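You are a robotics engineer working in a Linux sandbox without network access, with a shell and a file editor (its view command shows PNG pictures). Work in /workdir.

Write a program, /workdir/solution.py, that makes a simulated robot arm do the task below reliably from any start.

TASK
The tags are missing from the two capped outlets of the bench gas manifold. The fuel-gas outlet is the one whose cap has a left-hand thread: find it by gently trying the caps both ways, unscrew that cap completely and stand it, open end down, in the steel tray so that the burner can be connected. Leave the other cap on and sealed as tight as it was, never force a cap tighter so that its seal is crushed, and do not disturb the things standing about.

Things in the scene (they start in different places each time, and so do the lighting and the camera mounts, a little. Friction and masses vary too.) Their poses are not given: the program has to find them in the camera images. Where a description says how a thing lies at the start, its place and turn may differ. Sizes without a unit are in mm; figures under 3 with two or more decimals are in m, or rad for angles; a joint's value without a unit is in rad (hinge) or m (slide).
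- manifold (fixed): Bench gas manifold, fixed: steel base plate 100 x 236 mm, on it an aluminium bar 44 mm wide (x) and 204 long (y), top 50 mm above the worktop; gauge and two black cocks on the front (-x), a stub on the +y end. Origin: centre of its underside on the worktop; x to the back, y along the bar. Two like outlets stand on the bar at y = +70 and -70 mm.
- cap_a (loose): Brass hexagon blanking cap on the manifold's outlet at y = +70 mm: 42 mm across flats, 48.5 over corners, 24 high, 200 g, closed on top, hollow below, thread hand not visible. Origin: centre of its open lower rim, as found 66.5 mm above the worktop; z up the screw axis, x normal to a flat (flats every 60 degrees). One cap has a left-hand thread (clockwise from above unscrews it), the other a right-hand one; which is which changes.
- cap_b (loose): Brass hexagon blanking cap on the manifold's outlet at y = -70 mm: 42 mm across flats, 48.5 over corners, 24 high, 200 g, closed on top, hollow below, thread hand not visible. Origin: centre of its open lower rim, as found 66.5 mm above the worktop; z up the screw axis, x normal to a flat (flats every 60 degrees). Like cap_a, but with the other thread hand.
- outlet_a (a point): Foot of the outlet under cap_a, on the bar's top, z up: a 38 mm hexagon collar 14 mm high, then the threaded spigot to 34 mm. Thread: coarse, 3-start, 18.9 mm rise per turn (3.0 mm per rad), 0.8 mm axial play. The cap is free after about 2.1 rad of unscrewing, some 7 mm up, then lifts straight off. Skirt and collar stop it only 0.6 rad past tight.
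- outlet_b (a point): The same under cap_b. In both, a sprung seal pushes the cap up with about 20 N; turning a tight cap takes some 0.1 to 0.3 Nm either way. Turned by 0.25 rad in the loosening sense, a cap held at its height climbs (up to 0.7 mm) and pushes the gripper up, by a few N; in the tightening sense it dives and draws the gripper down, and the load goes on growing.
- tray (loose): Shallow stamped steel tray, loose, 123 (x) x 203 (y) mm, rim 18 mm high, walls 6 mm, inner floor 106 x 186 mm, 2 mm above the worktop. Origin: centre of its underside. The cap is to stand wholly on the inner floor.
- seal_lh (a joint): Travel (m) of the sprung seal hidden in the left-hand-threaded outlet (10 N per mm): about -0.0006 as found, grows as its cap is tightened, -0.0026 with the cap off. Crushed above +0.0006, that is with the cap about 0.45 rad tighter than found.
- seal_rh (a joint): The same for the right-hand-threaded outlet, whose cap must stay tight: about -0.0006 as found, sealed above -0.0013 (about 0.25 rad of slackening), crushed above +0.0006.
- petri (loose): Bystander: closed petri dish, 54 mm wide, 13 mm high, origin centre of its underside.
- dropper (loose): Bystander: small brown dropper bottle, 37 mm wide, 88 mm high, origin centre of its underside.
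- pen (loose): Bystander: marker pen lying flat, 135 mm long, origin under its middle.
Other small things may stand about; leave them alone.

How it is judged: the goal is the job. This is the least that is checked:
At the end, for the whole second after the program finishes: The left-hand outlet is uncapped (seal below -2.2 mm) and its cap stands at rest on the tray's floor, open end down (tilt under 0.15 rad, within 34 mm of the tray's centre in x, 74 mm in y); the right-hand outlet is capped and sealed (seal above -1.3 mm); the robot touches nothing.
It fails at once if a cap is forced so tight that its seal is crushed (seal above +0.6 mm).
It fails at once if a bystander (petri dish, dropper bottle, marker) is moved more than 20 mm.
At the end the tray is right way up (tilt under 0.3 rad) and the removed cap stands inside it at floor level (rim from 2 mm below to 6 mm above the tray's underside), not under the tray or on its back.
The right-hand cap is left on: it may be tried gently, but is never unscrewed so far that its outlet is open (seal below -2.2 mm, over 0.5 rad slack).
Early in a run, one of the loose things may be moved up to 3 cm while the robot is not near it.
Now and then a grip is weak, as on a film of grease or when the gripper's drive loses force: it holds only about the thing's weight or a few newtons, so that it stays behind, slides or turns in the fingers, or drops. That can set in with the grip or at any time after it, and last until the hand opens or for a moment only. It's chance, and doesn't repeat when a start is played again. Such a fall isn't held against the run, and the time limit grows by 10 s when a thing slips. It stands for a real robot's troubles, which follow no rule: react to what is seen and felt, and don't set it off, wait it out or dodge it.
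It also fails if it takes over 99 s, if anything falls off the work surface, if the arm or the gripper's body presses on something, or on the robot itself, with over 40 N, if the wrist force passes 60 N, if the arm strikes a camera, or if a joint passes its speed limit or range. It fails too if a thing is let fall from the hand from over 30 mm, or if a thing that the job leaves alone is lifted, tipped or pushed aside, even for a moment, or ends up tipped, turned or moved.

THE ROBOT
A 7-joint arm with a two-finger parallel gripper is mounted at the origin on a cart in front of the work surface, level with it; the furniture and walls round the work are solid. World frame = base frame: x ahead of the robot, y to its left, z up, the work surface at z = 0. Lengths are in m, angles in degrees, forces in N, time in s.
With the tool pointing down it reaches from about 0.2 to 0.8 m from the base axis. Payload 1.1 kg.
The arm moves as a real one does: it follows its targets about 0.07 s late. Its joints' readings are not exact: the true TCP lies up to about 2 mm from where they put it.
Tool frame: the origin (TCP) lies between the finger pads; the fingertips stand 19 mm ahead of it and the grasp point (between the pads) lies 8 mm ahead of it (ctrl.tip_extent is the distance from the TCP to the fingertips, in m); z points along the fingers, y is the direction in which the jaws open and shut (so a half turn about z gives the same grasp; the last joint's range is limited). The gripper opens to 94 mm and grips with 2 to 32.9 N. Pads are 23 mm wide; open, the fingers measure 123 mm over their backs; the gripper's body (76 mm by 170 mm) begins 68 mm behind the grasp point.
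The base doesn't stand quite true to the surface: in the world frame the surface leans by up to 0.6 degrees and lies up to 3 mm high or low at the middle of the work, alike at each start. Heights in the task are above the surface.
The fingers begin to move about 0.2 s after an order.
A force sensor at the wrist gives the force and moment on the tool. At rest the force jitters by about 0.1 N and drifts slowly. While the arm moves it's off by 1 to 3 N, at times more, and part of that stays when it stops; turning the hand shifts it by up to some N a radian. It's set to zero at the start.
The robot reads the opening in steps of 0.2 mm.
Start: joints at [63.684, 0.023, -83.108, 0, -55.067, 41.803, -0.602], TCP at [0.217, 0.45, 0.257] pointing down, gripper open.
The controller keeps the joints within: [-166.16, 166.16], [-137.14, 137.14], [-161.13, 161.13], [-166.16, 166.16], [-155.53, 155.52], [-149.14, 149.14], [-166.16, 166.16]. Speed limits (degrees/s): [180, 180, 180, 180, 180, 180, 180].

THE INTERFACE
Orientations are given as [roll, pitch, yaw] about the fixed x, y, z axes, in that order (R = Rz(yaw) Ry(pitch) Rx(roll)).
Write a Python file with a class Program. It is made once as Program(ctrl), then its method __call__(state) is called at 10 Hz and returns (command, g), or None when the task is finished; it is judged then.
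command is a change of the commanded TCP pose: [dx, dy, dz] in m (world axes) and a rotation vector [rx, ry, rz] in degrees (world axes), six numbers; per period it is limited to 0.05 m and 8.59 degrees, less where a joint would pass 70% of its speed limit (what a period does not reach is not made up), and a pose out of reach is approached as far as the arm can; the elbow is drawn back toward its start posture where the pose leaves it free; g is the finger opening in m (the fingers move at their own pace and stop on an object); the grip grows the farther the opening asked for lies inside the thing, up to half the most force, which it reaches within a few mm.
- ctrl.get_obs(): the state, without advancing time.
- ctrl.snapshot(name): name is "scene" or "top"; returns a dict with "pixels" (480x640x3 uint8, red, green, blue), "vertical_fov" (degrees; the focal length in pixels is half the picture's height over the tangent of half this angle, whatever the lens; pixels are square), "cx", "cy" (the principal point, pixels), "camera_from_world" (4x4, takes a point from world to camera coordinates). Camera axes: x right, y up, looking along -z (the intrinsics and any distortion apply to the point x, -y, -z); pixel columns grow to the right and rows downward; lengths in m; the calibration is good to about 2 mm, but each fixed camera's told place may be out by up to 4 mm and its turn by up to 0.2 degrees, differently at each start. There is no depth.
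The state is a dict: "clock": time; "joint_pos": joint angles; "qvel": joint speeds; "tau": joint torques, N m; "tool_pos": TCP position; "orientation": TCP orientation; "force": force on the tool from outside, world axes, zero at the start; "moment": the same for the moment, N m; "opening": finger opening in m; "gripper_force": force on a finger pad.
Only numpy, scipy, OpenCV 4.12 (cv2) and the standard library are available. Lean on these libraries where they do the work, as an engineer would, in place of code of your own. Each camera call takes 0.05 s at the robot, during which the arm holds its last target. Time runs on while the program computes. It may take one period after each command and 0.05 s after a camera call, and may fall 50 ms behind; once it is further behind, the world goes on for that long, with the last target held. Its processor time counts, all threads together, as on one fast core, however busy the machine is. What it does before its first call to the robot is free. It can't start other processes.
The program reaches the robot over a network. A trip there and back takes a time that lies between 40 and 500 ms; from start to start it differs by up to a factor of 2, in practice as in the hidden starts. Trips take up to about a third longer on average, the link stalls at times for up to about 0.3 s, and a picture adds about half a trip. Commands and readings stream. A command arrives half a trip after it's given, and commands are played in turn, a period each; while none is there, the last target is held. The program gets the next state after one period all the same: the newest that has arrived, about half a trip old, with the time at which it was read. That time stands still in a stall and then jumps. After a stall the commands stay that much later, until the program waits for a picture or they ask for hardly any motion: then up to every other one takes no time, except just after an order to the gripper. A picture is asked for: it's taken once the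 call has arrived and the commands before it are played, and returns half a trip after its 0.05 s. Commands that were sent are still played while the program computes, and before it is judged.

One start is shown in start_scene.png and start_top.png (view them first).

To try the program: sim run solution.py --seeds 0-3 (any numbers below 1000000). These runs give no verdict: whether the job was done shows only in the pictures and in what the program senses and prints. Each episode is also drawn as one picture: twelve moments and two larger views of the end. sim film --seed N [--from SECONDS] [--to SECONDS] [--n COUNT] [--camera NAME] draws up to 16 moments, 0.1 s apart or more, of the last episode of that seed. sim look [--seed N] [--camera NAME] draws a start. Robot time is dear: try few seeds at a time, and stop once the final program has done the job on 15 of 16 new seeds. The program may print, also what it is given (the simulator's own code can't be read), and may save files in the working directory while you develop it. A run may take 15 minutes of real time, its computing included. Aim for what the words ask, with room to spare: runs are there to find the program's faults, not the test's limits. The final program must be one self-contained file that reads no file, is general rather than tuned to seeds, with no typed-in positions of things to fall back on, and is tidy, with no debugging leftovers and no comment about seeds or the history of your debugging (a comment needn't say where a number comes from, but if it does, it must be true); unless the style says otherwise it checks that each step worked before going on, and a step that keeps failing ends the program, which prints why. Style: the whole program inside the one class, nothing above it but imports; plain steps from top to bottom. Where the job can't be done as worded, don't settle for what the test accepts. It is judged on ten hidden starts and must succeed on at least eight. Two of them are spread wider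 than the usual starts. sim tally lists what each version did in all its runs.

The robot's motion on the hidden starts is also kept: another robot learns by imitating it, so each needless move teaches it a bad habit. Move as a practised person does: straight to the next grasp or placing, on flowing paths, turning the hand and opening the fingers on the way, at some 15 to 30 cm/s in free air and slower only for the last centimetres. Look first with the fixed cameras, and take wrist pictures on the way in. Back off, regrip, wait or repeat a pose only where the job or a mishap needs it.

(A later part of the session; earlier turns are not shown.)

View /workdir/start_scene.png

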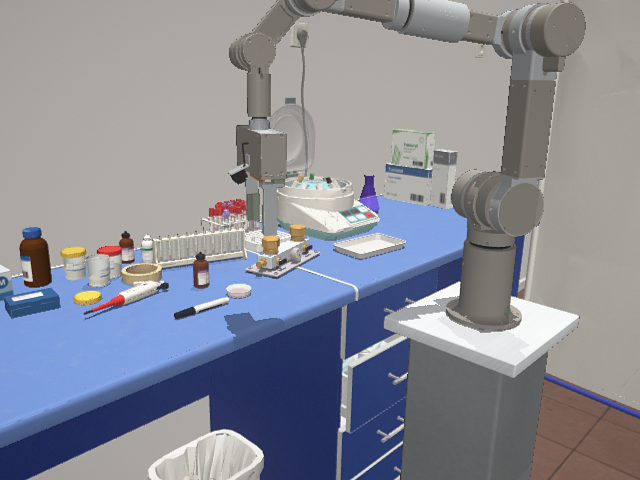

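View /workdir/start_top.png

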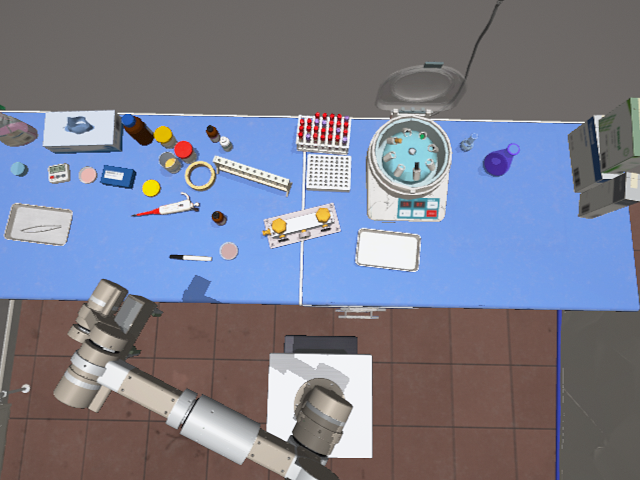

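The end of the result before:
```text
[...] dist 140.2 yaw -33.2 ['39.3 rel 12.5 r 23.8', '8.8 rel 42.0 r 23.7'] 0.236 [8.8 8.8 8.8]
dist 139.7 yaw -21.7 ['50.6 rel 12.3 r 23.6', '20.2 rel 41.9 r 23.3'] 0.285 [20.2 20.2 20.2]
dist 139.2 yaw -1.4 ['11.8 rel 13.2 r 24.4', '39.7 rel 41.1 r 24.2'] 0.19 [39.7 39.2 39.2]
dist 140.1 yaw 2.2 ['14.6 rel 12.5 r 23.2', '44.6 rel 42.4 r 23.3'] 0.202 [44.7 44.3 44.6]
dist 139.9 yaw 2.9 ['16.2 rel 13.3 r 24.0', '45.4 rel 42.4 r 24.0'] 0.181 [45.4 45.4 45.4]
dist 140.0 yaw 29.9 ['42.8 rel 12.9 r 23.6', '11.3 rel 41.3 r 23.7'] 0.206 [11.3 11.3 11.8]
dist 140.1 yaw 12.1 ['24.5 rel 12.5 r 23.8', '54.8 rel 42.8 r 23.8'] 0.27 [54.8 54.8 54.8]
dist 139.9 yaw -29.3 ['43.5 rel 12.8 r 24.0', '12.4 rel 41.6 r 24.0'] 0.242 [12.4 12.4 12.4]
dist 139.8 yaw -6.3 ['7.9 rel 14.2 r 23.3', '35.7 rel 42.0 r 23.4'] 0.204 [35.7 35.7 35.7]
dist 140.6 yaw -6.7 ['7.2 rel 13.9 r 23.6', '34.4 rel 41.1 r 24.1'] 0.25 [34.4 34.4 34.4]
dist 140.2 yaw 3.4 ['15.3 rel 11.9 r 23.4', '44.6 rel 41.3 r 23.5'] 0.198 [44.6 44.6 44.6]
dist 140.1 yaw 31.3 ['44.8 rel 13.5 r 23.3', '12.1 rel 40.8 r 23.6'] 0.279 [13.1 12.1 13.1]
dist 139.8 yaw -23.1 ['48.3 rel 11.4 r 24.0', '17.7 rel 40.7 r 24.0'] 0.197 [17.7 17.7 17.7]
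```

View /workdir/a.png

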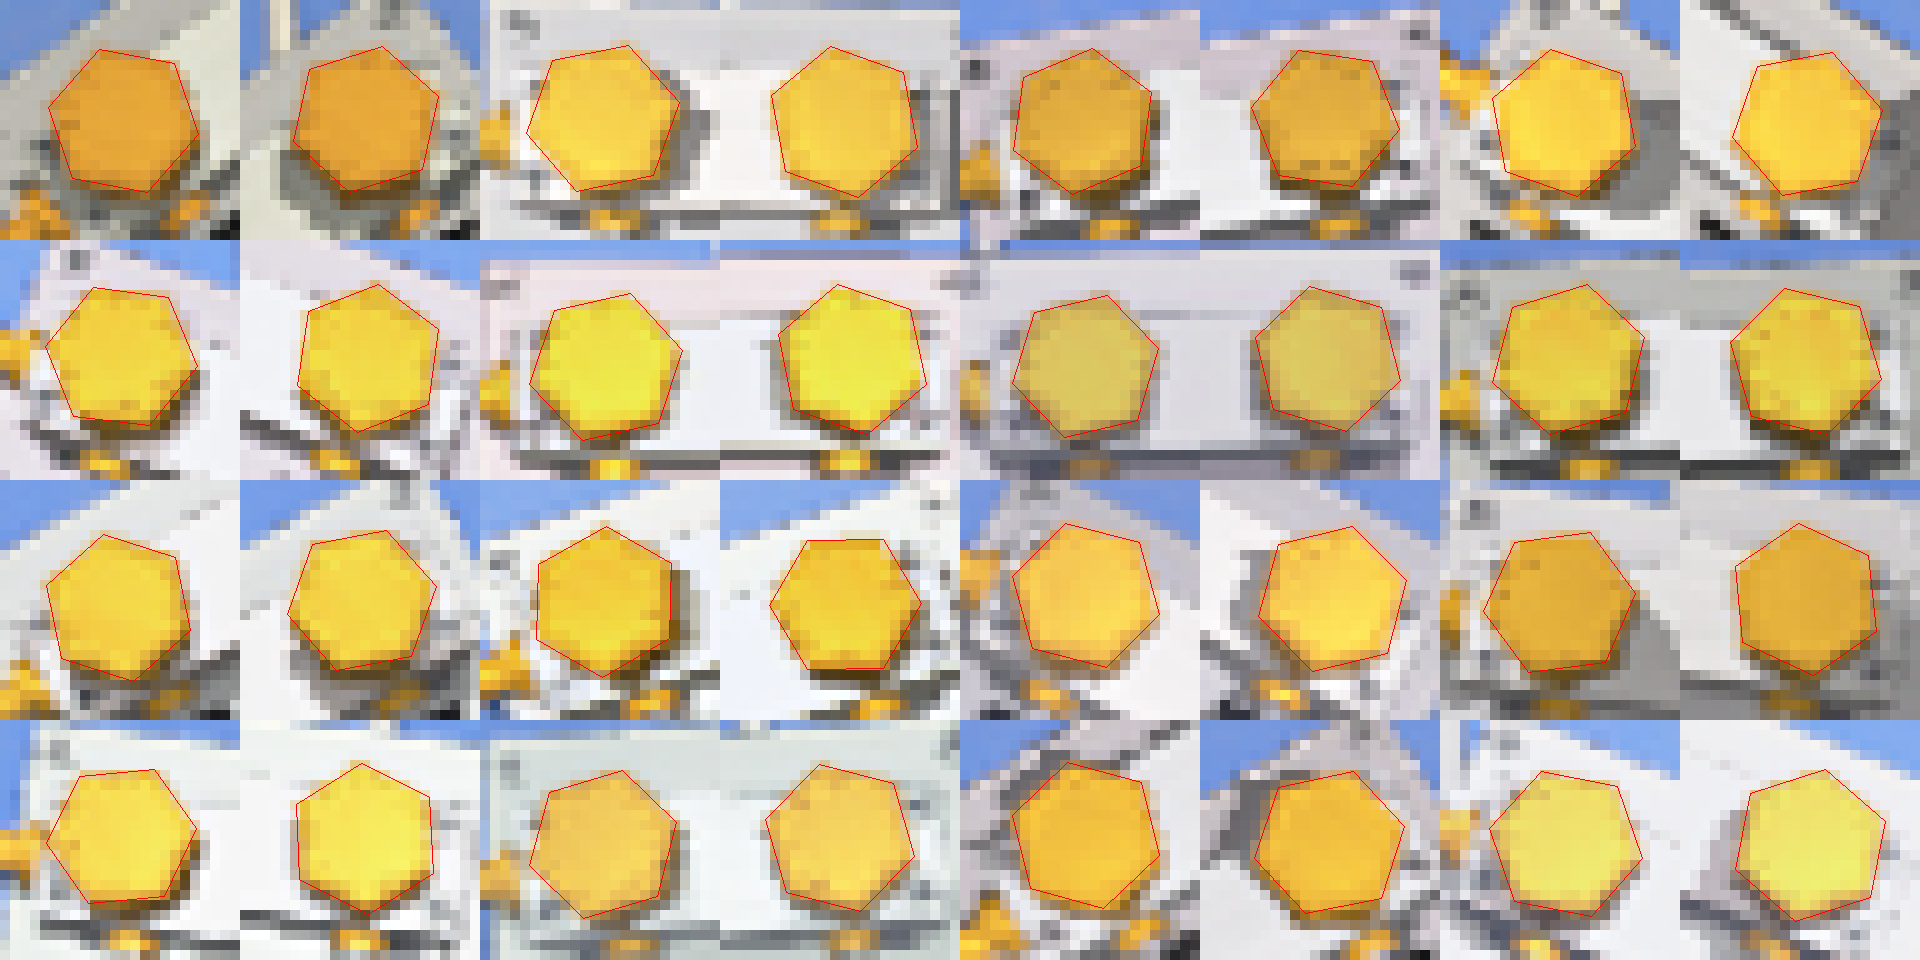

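```bash
cd /workdir; mkdir -p logs; (cat vis.py; cat <<'E'
import pickle,time
from scipy.spatial.transform import Rotation as R
class Program(V):
    def __init__(s,c):
        s.c=c; s.gen=s.run(); s.log=[]; s.g=.094; s.tag=''
    def __call__(s,st):
        s.st=st
        r=next(s.gen,None)
        s.log.append(dict(st,cmd=s.p.copy(),g=s.g,tag=s.tag))
        if r is None: pickle.dump(s.log,open('/workdir/logs/e_%d.pkl'%(time.time()*10),'wb'))
        return r
    def step(s,p):
        d=np.array(p)-s.p; s.p=np.array(p,float)
        return [*d[:3],0,0,d[3]],s.g
    def go(s,p,T):
        a=s.p.copy();n=int(T*10)
        for i in range(1,n+1):
            u=i/n; yield s.step(a+(np.array(p)-a)*u*u*(3-2*u))
    def wait(s,n):
        for i in range(n): yield s.step(s.p)
    def run(s):
        s.p=np.array([*s.st['tool_pos'],s.st['orientation'][2]%360])
        c=s.c.snapshot('top')
        im,grid=s.plan(c,.09,(.3,-.3),(.7,.3),.002)
        m=cv2.inRange(cv2.cvtColor(im,cv2.COLOR_RGB2HSV),(14,110,110),(34,255,255));m=cv2.morphologyEx(m,cv2.MORPH_OPEN,np.ones((11,11)))
        n,l,_,ce=cv2.connectedComponentsWithStats(m)
        xy=max([grid[l==i].mean(0) for i in range(1,n)],key=lambda x:x[1])
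        p=s.fit_cap(c,xy,.0665)[0].x
        yaw=np.degrees(p[2])+90; yaw=260+(yaw-260+30)%60-30
        print(p,yaw)
        s.g=.07;s.tag='go'
        yield from s.go([p[0],p[1],.14,yaw],2)
        yield from s.go([p[0],p[1],.089,yaw],1)
        yield from s.wait(8)
        f0=s.st['force'].copy()
        s.g=.03;s.tag='close'
        yield from s.wait(15)
        j=np.array([np.sin(np.radians(yaw)),-np.cos(np.radians(yaw))])
        s.tag='centre'
        for k in range(3):
            f=(s.st['force']-f0)[:2]@j
            d=np.sign(f)*max(s.st['opening']-.042,0)/2+f/20000
            yield from s.go(s.p+[*(j*d),0,0],.3)
            yield from s.wait(7)
        for a in (-9,18,-9):
            s.tag='turn%d'%a
            yield from s.go(s.p+[0,0,0,a],.8)
            yield from s.wait(7)
        for d in ([0,0,.0005,0],[0,0,-.0005,0],[*j*.0005,0,0],[*j*-.0005,0,0],[-j[1]*.0005,j[0]*.0005,0,0],[j[1]*.0005,-j[0]*.0005,0,0]):
            s.tag='push'
            yield from s.go(s.p+d,.1)
            yield from s.wait(6)
        s.g=.07;s.tag='open'
        yield from s.wait(10)
E
) > exp.py; sim run exp.py --seeds 0-1; cat > pl.py <<'E'
import pickle,glob,sys,numpy as np
np.set_printoptions(suppress=True,linewidth=200)
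L=pickle.load(open(sorted(glob.glob('logs/e_*'))[int(sys.argv[1])],'rb'))
for i,l in enumerate(L[::int(sys.argv[2])]):
    y=np.radians(l['orientation'][2]);M=np.array([[np.cos(y),np.sin(y),0],[np.sin(y),-np.cos(y),0],[0,0,1]])
    print('%5.2f %-8s'%(l['clock'],l['tag']),'e %6.2f %6.2f %6.2f'%tuple(M@(l['tool_pos']-l['cmd'][:3])*1e3),'z %.1f yaw %.2f %.2f'%(l['cmd'][2]*1e3,l['cmd'][3],l['orientation'][2]%360),'F %6.2f %6.2f %6.2f'%tuple(M@l['force']),'M %6.3f %6.3f %6.3f'%tuple(M@l['moment']),'o %.1f %.1f'%(l['opening']*1e3,l['gripper_force']))
print(L[-1]['joint_pos'],L[-1]['orientation'])
E
python3 pl.py 0 1
```

```text
seed 0: ran (19.65 s)
  peaks (forces smoothed over 0.04 s; joint_speed as a share of its limit): {'wrist_N': 14.6, 'joint_speed': 0.35}
  printed:
    [0.45025649 0.16202803 0.20528721 0.02363687] 281.76209096676564
seed 1: ran (19.69 s)
  peaks (forces smoothed over 0.04 s; joint_speed as a share of its limit): {'wrist_N': 8.82, 'joint_speed': 0.26}
  printed:
    [ 0.49592002  0.15816202 -0.20218387  0.02343359] 258.4157176882549
seed 0 drawn, picture: /workdir/pics/film_18_0.png
seed 1 drawn, picture: /workdir/pics/film_18_1.png
2 run
 0.00 go       e  -1.15   2.43   0.85 z 255.8 yaw 244.56 244.28 F   0.00   0.00   0.00 M  0.003  0.002 -0.004 o 94.0 0.0
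 0.27 go       e  -4.41   9.39   3.24 z 253.4 yaw 245.33 244.29 F   0.08  -0.02  -0.06 M  0.008  0.001  0.002 o 94.0 0.0
 0.38 go       e  -9.61  20.36   7.07 z 249.6 yaw 246.56 244.31 F  -0.06   0.24   0.34 M -0.003 -0.002 -0.012 o 94.0 0.0
 0.47 go       e -16.84  33.79  12.44 z 244.5 yaw 248.18 244.91 F  -0.19   0.33  -0.31 M -0.054 -0.020 -0.006 o 94.0 0.0
 0.56 go       e -24.14  45.69  17.17 z 238.5 yaw 250.14 245.59 F  -0.74   1.49  -0.67 M -0.045 -0.015 -0.002 o 89.5 0.0
 0.68 go       e -28.59  51.17  19.37 z 231.5 yaw 252.38 247.12 F  -0.11   2.39   0.10 M -0.042 -0.027 -0.002 o 72.5 0.0
 0.77 go       e -35.25  60.06  22.88 z 223.8 yaw 254.84 248.49 F   0.95   2.29   1.68 M -0.037 -0.027 -0.004 o 70.5 0.0
 0.87 go       e -40.86  66.16  25.48 z 215.6 yaw 257.48 250.06 F   1.17   0.14  -0.97 M -0.004  0.036 -0.010 o 70.1 0.0
 0.97 go       e -49.09  72.44  28.68 z 207.1 yaw 260.22 252.13 F   0.80   1.73  -1.14 M -0.039 -0.024  0.004 o 70.1 0.0
 1.08 go       e -52.56  70.04  28.64 z 198.3 yaw 263.02 254.94 F  -1.48   1.29   0.58 M -0.036 -0.019  0.001 o 70.1 0.0
 1.17 go       e -59.10  72.85  30.65 z 189.6 yaw 265.82 257.09 F   0.02  -0.14  -0.88 M -0.030  0.002 -0.004 o 70.1 0.0
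 1.27 go       e -61.34  68.25  30.03 z 181.1 yaw 268.57 260.03 F   0.08   1.44   0.03 M -0.021 -0.009 -0.008 o 70.1 0.0
 1.37 go       e -64.19  66.46  30.11 z 172.9 yaw 271.20 262.58 F  -2.55   1.02  -1.25 M -0.024 -0.011 -0.004 o 70.1 0.0
 1.47 go       e -64.09  61.71  29.00 z 165.2 yaw 273.67 265.37 F   0.15   0.35  -0.74 M -0.021  0.011 -0.005 o 70.1 0.0
 1.57 go       e -61.88  53.06  29.09 z 158.2 yaw 275.91 268.34 F  -0.41   1.52  -0.10 M -0.019  0.022  0.008 o 70.1 0.0
 1.68 go       e -57.57  43.80  27.95 z 152.1 yaw 277.86 271.18 F   0.20   1.07  -0.42 M -0.025  0.020  0.002 o 70.1 0.0
 1.77 go       e -53.85  37.50  25.95 z 147.1 yaw 279.49 273.43 F  -1.31   1.06  -0.92 M -0.012  0.016  0.005 o 70.1 0.0
 1.88 go       e -44.97  28.34  21.91 z 143.3 yaw 280.71 275.86 F   0.38  -0.02  -0.61 M -0.009  0.018 -0.000 o 70.1 0.0
 1.98 go       e -35.18  21.27  16.97 z 140.8 yaw 281.49 277.81 F   0.50   0.59  -0.06 M -0.005  0.017 -0.001 o 70.1 0.0
 2.07 go       e -25.46  15.98  11.89 z 140.0 yaw 281.76 279.19 F   0.87   0.64  -0.77 M -0.018  0.020  0.001 o 70.1 0.0
 2.18 go       e -11.94  10.00   6.25 z 138.6 yaw 281.76 280.66 F  -0.21   1.58  -0.99 M -0.019  0.042 -0.011 o 70.1 0.0
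 2.28 go       e  -4.49   6.19   7.11 z 134.7 yaw 281.76 281.45 F  -0.55   0.42   0.01 M -0.028  0.014  0.005 o 70.1 0.0
 2.38 go       e  -1.14   2.98  12.04 z 129.0 yaw 281.76 281.76 F   0.34   1.26  -0.77 M -0.034  0.017 -0.003 o 70.1 0.0
 2.48 go       e  -0.63   1.26  17.97 z 122.0 yaw 281.76 281.81 F  -0.05   1.31  -0.39 M -0.051 -0.001  0.002 o 70.1 0.0
 2.58 go       e  -0.88  -0.95  23.66 z 114.5 yaw 281.76 281.81 F  -0.15   0.95   0.09 M -0.028 -0.004 -0.016 o 70.1 0.0
 2.67 go       e  -1.12  -3.59  28.33 z 107.0 yaw 281.76 281.80 F  -0.45   0.29  -0.01 M -0.007 -0.016  0.004 o 70.1 0.0
 2.78 go       e  -0.87  -2.85  26.79 z 100.0 yaw 281.76 281.79 F  -0.20  -0.10  -1.28 M -0.044  0.001 -0.002 o 70.1 0.0
 2.88 go       e  -0.59  -1.48  23.31 z 94.3 yaw 281.76 281.77 F   0.65   0.89  -0.03 M -0.034 -0.006 -0.014 o 70.1 0.0
 2.98 go       e  -0.43  -0.77  18.72 z 90.4 yaw 281.76 281.77 F   0.34   0.93   0.08 M -0.033 -0.013 -0.004 o 70.1 0.0
 3.08 go       e  -0.36  -0.47  12.77 z 89.0 yaw 281.76 281.76 F  -0.89  -0.14   0.11 M -0.013  0.004 -0.003 o 70.1 0.0
 3.17 go       e  -0.32  -0.28   7.16 z 89.0 yaw 281.76 281.76 F   0.05   1.01  -0.82 M -0.028 -0.003 -0.009 o 70.1 0.0
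 3.28 go       e  -0.31  -0.16   2.54 z 89.0 yaw 281.76 281.76 F  -0.01   0.73  -0.18 M -0.021 -0.002 -0.007 o 70.1 0.0
 3.38 go       e  -0.30  -0.09   0.82 z 89.0 yaw 281.76 281.76 F   0.07   1.31  -0.34 M -0.026  0.002 -0.003 o 70.1 0.0
 3.48 go       e  -0.32  -0.22   0.64 z 89.0 yaw 281.76 281.76 F  -0.25   1.10  -0.01 M -0.029 -0.000 -0.010 o 70.1 0.0
 3.58 go       e  -0.31  -0.25   0.64 z 89.0 yaw 281.76 281.76 F  -0.18   1.18   0.06 M -0.036 -0.002  0.004 o 70.1 0.0
 3.68 go       e  -0.32  -0.24   0.62 z 89.0 yaw 281.76 281.76 F  -0.34   1.14  -0.01 M -0.033 -0.012 -0.011 o 70.1 0.0
 3.78 go       e  -0.31  -0.25   0.63 z 89.0 yaw 281.76 281.76 F  -0.13   1.25  -0.09 M -0.037 -0.010 -0.005 o 70.1 0.0
 3.88 go       e  -0.32  -0.25   0.64 z 89.0 yaw 281.76 281.76 F  -0.20   1.16  -0.07 M -0.036 -0.005 -0.003 o 70.1 0.0
 3.98 close    e  -0.32  -0.26   0.65 z 89.0 yaw 281.76 281.76 F  -0.24   1.17  -0.01 M -0.034 -0.008  0.003 o 70.1 0.0
 4.07 close    e  -0.31  -0.24   0.64 z 89.0 yaw 281.76 281.76 F  -0.35   1.18   0.15 M -0.040 -0.006 -0.005 o 70.1 0.0
 4.17 close    e  -0.36  -0.58   0.69 z 89.0 yaw 281.76 281.76 F  -0.23   1.11   0.02 M -0.029 -0.004 -0.013 o 70.1 0.0
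 4.28 close    e  -0.35  -0.60   0.70 z 89.0 yaw 281.76 281.76 F  -0.28   1.03  -0.15 M -0.035 -0.004 -0.001 o 70.1 0.0
 4.38 close    e  -0.35  -0.58   0.68 z 89.0 yaw 281.76 281.76 F  -0.22   1.03  -0.08 M -0.029 -0.007  0.001 o 65.5 0.0
 4.48 close    e  -0.36  -0.59   0.69 z 89.0 yaw 281.76 281.76 F  -0.35   1.07  -0.09 M -0.038 -0.004 -0.000 o 47.9 0.0
 4.58 close    e  -0.14   1.89   0.21 z 89.0 yaw 281.76 281.76 F  -2.16   4.66   5.57 M -0.733 -0.369 -0.014 o 42.0 16.4
 4.68 close    e  -0.13   1.88   0.22 z 89.0 yaw 281.76 281.76 F  -2.09   4.88   5.72 M -0.742 -0.358 -0.011 o 42.0 16.4
 4.78 close    e  -0.13   1.89   0.23 z 89.0 yaw 281.76 281.76 F  -2.15   4.77   5.46 M -0.743 -0.368 -0.014 o 42.0 16.4
 4.88 close    e  -0.13   1.88   0.22 z 89.0 yaw 281.76 281.76 F  -2.17   4.79   5.53 M -0.731 -0.356 -0.013 o 42.0 16.4
 4.96 close    e  -0.14   1.87   0.23 z 89.0 yaw 281.76 281.76 F  -2.16   4.74   5.54 M -0.745 -0.368 -0.010 o 42.0 16.4
 5.08 close    e  -0.13   1.90   0.21 z 89.0 yaw 281.76 281.76 F  -2.06   4.71   5.51 M -0.731 -0.361 -0.009 o 42.0 16.4
 5.17 close    e  -0.14   1.90   0.20 z 89.0 yaw 281.76 281.76 F  -2.10   4.81   5.56 M -0.725 -0.374 -0.015 o 42.0 16.4
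 5.28 close    e  -0.12   1.89   0.20 z 89.0 yaw 281.76 281.76 F  -2.10   4.67   5.50 M -0.725 -0.371 -0.014 o 42.0 16.4
 5.38 close    e  -0.14   1.88   0.22 z 89.0 yaw 281.76 281.76 F  -2.12   4.62   5.62 M -0.717 -0.361 -0.018 o 42.0 16.4
 5.48 centre   e  -0.12   1.84   0.21 z 89.0 yaw 281.76 281.76 F  -2.15   4.71   5.57 M -0.728 -0.369 -0.023 o 42.0 16.4
 5.58 centre   e  -0.13   1.76   0.21 z 89.0 yaw 281.76 281.76 F  -2.09   4.73   5.54 M -0.727 -0.360 -0.018 o 42.0 16.4
 5.67 centre   e  -0.14   1.70   0.23 z 89.0 yaw 281.76 281.76 F  -2.11   4.75   5.66 M -0.727 -0.355 -0.016 o 42.0 16.4
 5.77 centre   e  -0.13   1.71   0.22 z 89.0 yaw 281.76 281.76 F  -2.10   4.72   5.44 M -0.737 -0.365 -0.012 o 42.0 16.4
 5.88 centre   e  -0.13   1.70   0.22 z 89.0 yaw 281.76 281.76 F  -2.03   4.77   5.61 M -0.731 -0.361 -0.007 o 42.0 16.4
 5.98 centre   e  -0.14   1.71   0.21 z 89.0 yaw 281.76 281.76 F  -2.12   4.85   5.57 M -0.719 -0.353 -0.010 o 42.0 16.4
 6.08 centre   e  -0.13   1.70   0.22 z 89.0 yaw 281.76 281.76 F  -2.14   4.70   5.49 M -0.731 -0.372 -0.018 o 42.0 16.4
 6.17 centre   e  -0.13   1.71   0.22 z 89.0 yaw 281.76 281.76 F  -2.17   4.86   5.63 M -0.738 -0.367 -0.014 o 42.0 16.4
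 6.28 centre   e  -0.14   1.69   0.23 z 89.0 yaw 281.76 281.76 F  -2.12   4.72   5.63 M -0.726 -0.356 -0.017 o 42.0 16.4
 6.38 centre   e  -0.13   1.72   0.21 z 89.0 yaw 281.76 281.76 F  -2.14   4.74   5.50 M -0.730 -0.363 -0.013 o 42.0 16.4
 6.48 centre   e  -0.13   1.66   0.22 z 89.0 yaw 281.76 281.76 F  -2.16   4.75   5.56 M -0.727 -0.377 -0.012 o 42.0 16.4
 6.58 centre   e  -0.12   1.57   0.22 z 89.0 yaw 281.76 281.76 F  -2.11   4.76   5.49 M -0.732 -0.360 -0.023 o 42.0 16.4
 6.68 centre   e  -0.13   1.53   0.22 z 89.0 yaw 281.76 281.76 F  -2.04   4.63   5.52 M -0.728 -0.368 -0.009 o 42.0 16.4
 6.78 centre   e  -0.14   1.54   0.22 z 89.0 yaw 281.76 281.76 F  -2.22   4.76   5.63 M -0.737 -0.359 -0.016 o 42.0 16.4
 6.85 centre   e  -0.12   1.54   0.21 z 89.0 yaw 281.76 281.76 F  -2.07   4.64   5.63 M -0.731 -0.357 -0.006 o 42.0 16.4
 6.97 centre   e  -0.12   1.54   0.21 z 89.0 yaw 281.76 281.76 F  -2.17   4.72   5.55 M -0.724 -0.370 -0.012 o 42.0 16.4
 7.08 centre   e  -0.13   1.54   0.20 z 89.0 yaw 281.76 281.76 F  -2.08   4.61   5.45 M -0.724 -0.377 -0.013 o 42.0 16.4
 7.17 centre   e  -0.14   1.53   0.21 z 89.0 yaw 281.76 281.76 F  -2.16   4.73   5.61 M -0.736 -0.364 -0.016 o 42.0 16.4
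 7.28 centre   e  -0.14   1.53   0.22 z 89.0 yaw 281.76 281.76 F  -2.19   4.65   5.61 M -0.737 -0.359 -0.017 o 42.0 16.4
 7.37 centre   e  -0.14   1.52   0.23 z 89.0 yaw 281.76 281.76 F  -2.22   4.76   5.50 M -0.737 -0.370 -0.009 o 42.0 16.4
 7.48 centre   e  -0.12   1.49   0.21 z 89.0 yaw 281.76 281.76 F  -2.18   4.65   5.53 M -0.727 -0.362 -0.008 o 42.0 16.4
 7.56 centre   e  -0.14   1.40   0.22 z 89.0 yaw 281.76 281.76 F  -2.06   4.68   5.56 M -0.731 -0.358 -0.016 o 42.0 16.4
 7.68 centre   e  -0.12   1.36   0.23 z 89.0 yaw 281.76 281.76 F  -2.11   4.77   5.60 M -0.729 -0.364 -0.018 o 42.0 16.4
 7.78 centre   e  -0.12   1.34   0.24 z 89.0 yaw 281.76 281.76 F  -2.14   4.66   5.38 M -0.737 -0.368 -0.023 o 42.0 16.4
 7.88 centre   e  -0.14   1.35   0.22 z 89.0 yaw 281.76 281.76 F  -2.22   4.67   5.40 M -0.732 -0.364 -0.014 o 42.0 16.4
 7.97 centre   e  -0.14   1.35   0.22 z 89.0 yaw 281.76 281.76 F  -2.12   4.77   5.51 M -0.729 -0.364 -0.016 o 42.0 16.4
 8.08 centre   e  -0.14   1.35   0.22 z 89.0 yaw 281.76 281.76 F  -2.11   4.60   5.50 M -0.731 -0.357 -0.003 o 42.0 16.4
 8.17 centre   e  -0.14   1.37   0.21 z 89.0 yaw 281.76 281.76 F  -2.15   4.73   5.56 M -0.722 -0.371 -0.016 o 42.0 16.4
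 8.28 centre   e  -0.13   1.35   0.20 z 89.0 yaw 281.76 281.76 F  -2.13   4.73   5.50 M -0.727 -0.363 -0.012 o 42.0 16.4
 8.38 centre   e  -0.14   1.35   0.22 z 89.0 yaw 281.76 281.76 F  -2.15   4.61   5.36 M -0.728 -0.369 -0.016 o 42.0 16.4
 8.48 turn-9   e  -0.14   1.34   0.24 z 89.0 yaw 281.38 281.76 F  -2.13   4.67   5.59 M -0.718 -0.366 -0.013 o 42.0 16.4
 8.58 turn-9   e  -0.13   1.35   0.21 z 89.0 yaw 280.36 281.76 F  -2.26   4.66   5.55 M -0.738 -0.373 -0.020 o 42.0 16.4
 8.68 turn-9   e  -0.14   1.34   0.23 z 89.0 yaw 278.91 281.76 F  -2.16   4.74   5.51 M -0.728 -0.376 -0.013 o 42.0 16.4
 8.78 turn-9   e  -0.14   1.38   0.22 z 89.0 yaw 277.26 281.54 F  -2.24   4.21   5.51 M -0.744 -0.393  0.043 o 42.0 16.4
 8.88 turn-9   e  -0.11   1.38   0.21 z 89.0 yaw 275.61 280.64 F  -2.46   5.12   5.42 M -0.808 -0.406  0.104 o 42.0 16.4
 8.97 turn-9   e  -0.07   1.39   0.21 z 89.0 yaw 274.17 279.54 F  -1.30   5.43   5.91 M -0.802 -0.332  0.114 o 42.0 16.4
 9.08 turn-9   e  -0.02   1.40   0.16 z 89.0 yaw 273.15 277.68 F  -1.11   5.17   5.36 M -0.713 -0.265  0.163 o 42.0 16.4
 9.18 turn-9   e   0.03   1.40   0.03 z 89.0 yaw 272.76 276.03 F  -1.41   4.04   5.80 M -0.678 -0.269  0.197 o 42.0 16.4
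 9.28 turn-9   e   0.07   1.41  -0.03 z 89.0 yaw 272.76 274.70 F  -1.54   3.85   5.73 M -0.642 -0.238  0.194 o 42.0 16.4
 9.38 turn-9   e   0.09   1.39  -0.09 z 89.0 yaw 272.76 273.51 F  -1.37   3.63   5.05 M -0.649 -0.217  0.175 o 42.0 16.4
 9.45 turn-9   e   0.11   1.38  -0.12 z 89.0 yaw 272.76 273.11 F  -1.21   4.25   5.64 M -0.722 -0.185  0.167 o 42.0 16.4
 9.58 turn-9   e   0.11   1.41  -0.15 z 89.0 yaw 272.76 272.91 F  -0.99   4.08   5.29 M -0.711 -0.169  0.179 o 42.0 16.4
 9.68 turn-9   e   0.10   1.39  -0.14 z 89.0 yaw 272.76 272.91 F  -0.98   4.06   5.26 M -0.697 -0.174  0.171 o 42.0 16.4
 9.78 turn-9   e   0.11   1.41  -0.16 z 89.0 yaw 272.76 272.91 F  -0.94   4.17   5.38 M -0.692 -0.175  0.188 o 42.0 16.4
 9.88 turn-9   e   0.10   1.39  -0.14 z 89.0 yaw 272.76 272.91 F  -1.03   4.10   5.27 M -0.695 -0.180  0.179 o 42.0 16.4
 9.97 turn18   e   0.11   1.41  -0.16 z 89.0 yaw 273.54 272.91 F  -0.93   4.21   5.19 M -0.691 -0.164  0.180 o 42.0 16.4
10.08 turn18   e   0.11   1.40  -0.16 z 89.0 yaw 275.57 272.90 F  -1.06   4.06   5.30 M -0.695 -0.165  0.175 o 42.0 16.4
10.18 turn18   e   0.10   1.39  -0.13 z 89.0 yaw 278.46 272.90 F  -0.92   4.04   5.38 M -0.703 -0.167  0.180 o 42.0 16.4
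10.28 turn18   e   0.11   1.39  -0.14 z 89.0 yaw 281.76 273.48 F  -0.60   4.09   5.59 M -0.660 -0.136  0.049 o 42.0 16.4
10.38 turn18   e   0.06   1.35  -0.07 z 89.0 yaw 285.07 275.09 F  -0.80   4.52   8.74 M -0.742 -0.161 -0.040 o 42.0 16.4
10.48 turn18   e  -0.03   1.23   0.01 z 89.0 yaw 287.95 278.00 F  -0.75   4.20  12.36 M -0.785 -0.105 -0.058 o 42.0 16.5
10.57 turn18   e  -0.08   1.09   0.06 z 89.0 yaw 289.99 280.65 F  -0.11   4.55  12.91 M -0.729 -0.072 -0.080 o 42.0 16.5
10.68 turn18   e  -0.17   0.90   0.08 z 89.0 yaw 290.76 284.45 F  -0.09   3.52  13.30 M -0.648 -0.073 -0.082 o 42.0 16.5
10.76 turn18   e  -0.20   0.78   0.10 z 89.0 yaw 290.76 286.69 F  -0.44   4.80  13.72 M -0.636 -0.105 -0.067 o 42.0 16.5
10.87 turn18   e  -0.24   0.63   0.15 z 89.0 yaw 290.76 289.18 F  -1.11   4.63  13.93 M -0.599 -0.163 -0.071 o 42.0 16.5
10.97 turn18   e  -0.25   0.57   0.17 z 89.0 yaw 290.76 290.37 F  -1.25   3.88  13.99 M -0.581 -0.207 -0.064 o 42.0 16.5
11.08 turn18   e  -0.28   0.56   0.16 z 89.0 yaw 290.76 290.60 F  -1.36   3.86  13.71 M -0.579 -0.211 -0.054 o 42.0 16.5
11.18 turn18   e  -0.27   0.55   0.18 z 89.0 yaw 290.76 290.61 F  -1.47   4.01  13.73 M -0.595 -0.203 -0.063 o 42.0 16.5
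11.27 turn18   e  -0.27   0.55   0.16 z 89.0 yaw 290.76 290.61 F  -1.52   3.88  13.81 M -0.590 -0.208 -0.060 o 42.0 16.5
11.38 turn18   e  -0.26   0.56   0.15 z 89.0 yaw 290.76 290.61 F  -1.48   4.01  13.80 M -0.585 -0.209 -0.064 o 42.0 16.5
11.48 turn-9   e  -0.27   0.54   0.17 z 89.0 yaw 290.38 290.61 F  -1.54   3.91  13.77 M -0.576 -0.205 -0.055 o 42.0 16.5
11.55 turn-9   e  -0.26   0.56   0.16 z 89.0 yaw 289.36 290.61 F  -1.56   3.75  13.86 M -0.593 -0.199 -0.064 o 42.0 16.5
11.68 turn-9   e  -0.25   0.54   0.16 z 89.0 yaw 287.91 290.61 F  -1.55   3.83  13.90 M -0.582 -0.199 -0.068 o 42.0 16.5
11.78 turn-9   e  -0.27   0.57   0.16 z 89.0 yaw 286.26 290.39 F  -1.05   3.92  13.99 M -0.613 -0.190 -0.034 o 42.0 16.5
11.85 turn-9   e  -0.24   0.59   0.15 z 89.0 yaw 284.61 289.84 F  -0.95   4.34  13.88 M -0.631 -0.161  0.018 o 42.0 16.5
11.97 turn-9   e  -0.23   0.61   0.13 z 89.0 yaw 283.17 288.29 F  -0.26   3.78  12.75 M -0.635 -0.099  0.100 o 42.0 16.5
12.07 turn-9   e  -0.19   0.63   0.11 z 89.0 yaw 282.15 286.70 F  -0.43   3.45  11.92 M -0.604 -0.042  0.079 o 42.0 16.5
12.18 turn-9   e  -0.17   0.62   0.10 z 89.0 yaw 281.76 285.06 F   0.17   3.40  11.22 M -0.564  0.029  0.088 o 42.0 16.5
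12.28 turn-9   e  -0.15   0.61   0.10 z 89.0 yaw 281.76 283.49 F  -0.06   3.63  11.24 M -0.553  0.071  0.090 o 42.0 16.5
12.38 turn-9   e  -0.12   0.64   0.09 z 89.0 yaw 281.76 282.44 F   0.04   3.79  11.36 M -0.563  0.119  0.099 o 42.0 16.5
12.47 turn-9   e  -0.11   0.64   0.08 z 89.0 yaw 281.76 282.00 F   0.11   3.68  11.28 M -0.572  0.132  0.108 o 42.0 16.5
12.56 turn-9   e  -0.12   0.64   0.08 z 89.0 yaw 281.76 281.88 F   0.46   3.45  11.18 M -0.563  0.143  0.110 o 42.0 16.5
12.67 turn-9   e  -0.11   0.63   0.10 z 89.0 yaw 281.76 281.87 F   0.59   3.57  11.20 M -0.555  0.130  0.106 o 42.0 16.5
12.78 turn-9   e  -0.11   0.64   0.09 z 89.0 yaw 281.76 281.87 F   0.54   3.45  11.26 M -0.558  0.150  0.108 o 42.0 16.5
12.88 turn-9   e  -0.11   0.63   0.10 z 89.0 yaw 281.76 281.87 F   0.51   3.39  11.25 M -0.558  0.146  0.109 o 42.0 16.5
12.97 push     e  -0.10   0.65  -0.43 z 89.5 yaw 281.76 281.87 F   0.61   3.45  11.25 M -0.554  0.143  0.119 o 42.0 16.5
13.08 push     e  -0.11   0.64  -0.42 z 89.5 yaw 281.76 281.87 F   0.52   3.41  11.25 M -0.555  0.137  0.103 o 42.0 16.5
13.18 push     e  -0.11   0.62  -0.39 z 89.5 yaw 281.76 281.87 F   0.47   3.41  11.17 M -0.560  0.142  0.112 o 42.0 16.5
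13.28 push     e  -0.11   0.63  -0.40 z 89.5 yaw 281.76 281.87 F   0.55   3.39  11.08 M -0.557  0.139  0.114 o 42.0 16.5
13.38 push     e  -0.10   0.62  -0.41 z 89.5 yaw 281.76 281.87 F   0.52   3.36  11.12 M -0.557  0.137  0.105 o 42.0 16.5
13.48 push     e  -0.11   0.64  -0.40 z 89.5 yaw 281.76 281.87 F   0.44   3.46  11.16 M -0.561  0.145  0.102 o 42.0 16.5
13.58 push     e  -0.11   0.65  -0.42 z 89.5 yaw 281.76 281.87 F   0.46   3.41  11.26 M -0.552  0.130  0.103 o 42.0 16.5
13.67 push     e  -0.11   0.63   0.09 z 89.0 yaw 281.76 281.86 F   0.51   3.34  11.18 M -0.560  0.146  0.114 o 42.0 16.5
13.78 push     e  -0.11   0.64   0.09 z 89.0 yaw 281.76 281.87 F   0.52   3.47  11.20 M -0.558  0.134  0.106 o 42.0 16.5
13.88 push     e  -0.11   0.64   0.09 z 89.0 yaw 281.76 281.87 F   0.58   3.36  11.08 M -0.557  0.149  0.110 o 42.0 16.5
13.95 push     e  -0.10   0.65   0.08 z 89.0 yaw 281.76 281.87 F   0.45   3.50  11.22 M -0.569  0.140  0.110 o 42.0 16.5
14.08 push     e  -0.11   0.64   0.09 z 89.0 yaw 281.76 281.87 F   0.53   3.45  11.23 M -0.562  0.144  0.097 o 42.0 16.5
14.17 push     e  -0.10   0.64   0.08 z 89.0 yaw 281.76 281.87 F   0.43   3.43  11.25 M -0.561  0.143  0.106 o 42.0 16.5
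14.28 push     e  -0.11   0.64   0.09 z 89.0 yaw 281.76 281.87 F   0.56   3.41  11.24 M -0.553  0.145  0.101 o 42.0 16.5
14.38 push     e  -0.11   0.15   0.08 z 89.0 yaw 281.76 281.87 F   0.50   3.47  11.31 M -0.556  0.133  0.112 o 42.0 16.5
14.48 push     e  -0.10   0.13   0.08 z 89.0 yaw 281.76 281.86 F   0.51   3.46  11.20 M -0.554  0.148  0.110 o 42.0 16.5
14.58 push     e  -0.11   0.14   0.08 z 89.0 yaw 281.76 281.87 F   0.42   3.36  11.10 M -0.558  0.149  0.112 o 42.0 16.5
14.68 push     e  -0.11   0.13   0.08 z 89.0 yaw 281.76 281.87 F   0.51   4.11  11.46 M -0.676  0.146  0.114 o 42.0 16.5
14.78 push     e  -0.10   0.13   0.07 z 89.0 yaw 281.76 281.87 F   0.55   4.12  11.54 M -0.683  0.150  0.113 o 42.0 16.5
14.88 push     e  -0.10   0.13   0.08 z 89.0 yaw 281.76 281.87 F   0.58   4.15  11.46 M -0.672  0.156  0.111 o 42.0 16.5
14.98 push     e  -0.11   0.12   0.09 z 89.0 yaw 281.76 281.87 F   0.54   4.11  11.50 M -0.674  0.152  0.108 o 42.0 16.5
15.08 push     e  -0.12   0.64   0.08 z 89.0 yaw 281.76 281.87 F   0.44   4.13  11.54 M -0.673  0.164  0.113 o 42.0 16.5
15.18 push     e  -0.10   0.62   0.09 z 89.0 yaw 281.76 281.86 F   0.51   4.12  11.55 M -0.675  0.160  0.128 o 42.0 16.5
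15.28 push     e  -0.10   0.64   0.08 z 89.0 yaw 281.76 281.86 F   0.57   4.00  11.54 M -0.673  0.156  0.109 o 42.0 16.5
15.37 push     e  -0.12   0.63   0.08 z 89.0 yaw 281.76 281.87 F   0.48   4.14  11.45 M -0.668  0.155  0.108 o 42.0 16.5
15.48 push     e  -0.11   0.63   0.08 z 89.0 yaw 281.76 281.87 F   0.51   4.18  11.56 M -0.674  0.157  0.109 o 42.0 16.5
15.57 push     e  -0.12   0.64   0.06 z 89.0 yaw 281.76 281.87 F   0.63   4.13  11.69 M -0.683  0.157  0.101 o 42.0 16.5
15.68 push     e  -0.11   0.63   0.08 z 89.0 yaw 281.76 281.87 F   0.68   3.99  11.61 M -0.675  0.149  0.112 o 42.0 16.5
15.78 push     e  -0.61   0.64   0.09 z 89.0 yaw 281.76 281.87 F   0.62   3.97  11.51 M -0.669  0.157  0.111 o 42.0 16.5
15.88 push     e  -0.61   0.63   0.08 z 89.0 yaw 281.76 281.87 F   0.67   4.01  11.47 M -0.675  0.159  0.109 o 42.0 16.5
15.97 push     e  -0.63   0.62   0.09 z 89.0 yaw 281.76 281.87 F   0.59   4.02  11.49 M -0.682  0.165  0.104 o 42.0 16.5
16.07 push     e  -0.60   0.63   0.08 z 89.0 yaw 281.76 281.87 F   0.71   4.02  11.40 M -0.673  0.157  0.100 o 42.0 16.5
16.17 push     e  -0.60   0.63   0.08 z 89.0 yaw 281.76 281.87 F   0.62   4.04  11.57 M -0.681  0.157  0.125 o 42.0 16.5
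16.28 push     e  -0.61   0.63   0.09 z 89.0 yaw 281.76 281.87 F   0.51   4.18  11.41 M -0.673  0.160  0.108 o 42.0 16.5
16.38 push     e  -0.61   0.62   0.10 z 89.0 yaw 281.76 281.87 F   0.66   4.17  11.41 M -0.665  0.161  0.113 o 42.0 16.5
16.46 push     e  -0.11   0.63   0.09 z 89.0 yaw 281.76 281.87 F   0.67   4.05  11.55 M -0.686  0.155  0.108 o 42.0 16.5
16.55 push     e  -0.12   0.63   0.09 z 89.0 yaw 281.76 281.87 F   0.46   4.11  11.54 M -0.676  0.163  0.113 o 42.0 16.5
16.68 push     e  -0.10   0.63   0.09 z 89.0 yaw 281.76 281.87 F   0.60   4.05  11.56 M -0.672  0.154  0.102 o 42.0 16.5
16.77 push     e  -0.10   0.63   0.07 z 89.0 yaw 281.76 281.87 F   0.59   4.07  11.58 M -0.673  0.168  0.105 o 42.0 16.5
16.88 push     e  -0.11   0.63   0.09 z 89.0 yaw 281.76 281.86 F   0.63   4.00  11.52 M -0.677  0.162  0.118 o 42.0 16.5
16.97 push     e  -0.11   0.64   0.08 z 89.0 yaw 281.76 281.87 F   0.65   4.15  11.44 M -0.683  0.165  0.113 o 42.0 16.5
17.07 push     e  -0.10   0.63   0.08 z 89.0 yaw 281.76 281.87 F   0.66   4.08  11.44 M -0.666  0.163  0.105 o 42.0 16.5
17.18 open     e  -0.11   0.63   0.07 z 89.0 yaw 281.76 281.87 F   0.63   4.11  11.52 M -0.674  0.161  0.109 o 42.0 16.5
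17.27 open     e  -0.12   0.63   0.08 z 89.0 yaw 281.76 281.87 F   0.51   4.05  11.46 M -0.675  0.160  0.104 o 42.0 16.5
17.38 open     e  -0.11   0.63   0.09 z 89.0 yaw 281.76 281.87 F   0.65   3.98  11.56 M -0.679  0.156  0.109 o 42.0 16.5
17.47 open     e  -0.11   0.62   0.09 z 89.0 yaw 281.76 281.87 F   0.72   4.08  11.53 M -0.678  0.164  0.114 o 42.0 16.5
17.57 open     e  -0.16   0.49  -0.09 z 89.0 yaw 281.76 281.83 F  -1.37   0.35  -0.74 M  0.032 -0.006 -0.001 o 42.8 0.0
17.68 open     e  -0.23  -0.13  -0.46 z 89.0 yaw 281.76 281.79 F  -0.54   1.52  -0.60 M -0.052  0.003  0.007 o 60.8 0.0
17.78 open     e  -0.24  -0.13  -0.47 z 89.0 yaw 281.76 281.78 F  -0.48   1.12  -0.38 M -0.030 -0.015  0.003 o 68.9 0.0
17.88 open     e  -0.23  -0.13  -0.47 z 89.0 yaw 281.76 281.77 F  -0.59   1.03  -0.49 M -0.042 -0.026 -0.004 o 69.9 0.0
17.98 open     e  -0.24  -0.13  -0.46 z 89.0 yaw 281.76 281.76 F  -0.58   1.12  -0.45 M -0.041 -0.009  0.005 o 69.9 0.0
18.06 open     e  -0.24  -0.11  -0.47 z 89.0 yaw 281.76 281.76 F  -0.48   1.00  -0.47 M -0.031 -0.015 -0.009 o 70.1 0.0
18.18 open     e  -0.23  -0.12  -0.48 z 89.0 yaw 281.76 281.76 F  -0.45   0.98  -0.41 M -0.037 -0.018 -0.001 o 70.1 0.0
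[  19.19182501    2.38090238 -101.4624003     0.0051642   -48.87608832   27.37097747  -82.56664017] [179.90974224  -0.00671917 -78.2427612 ]
```

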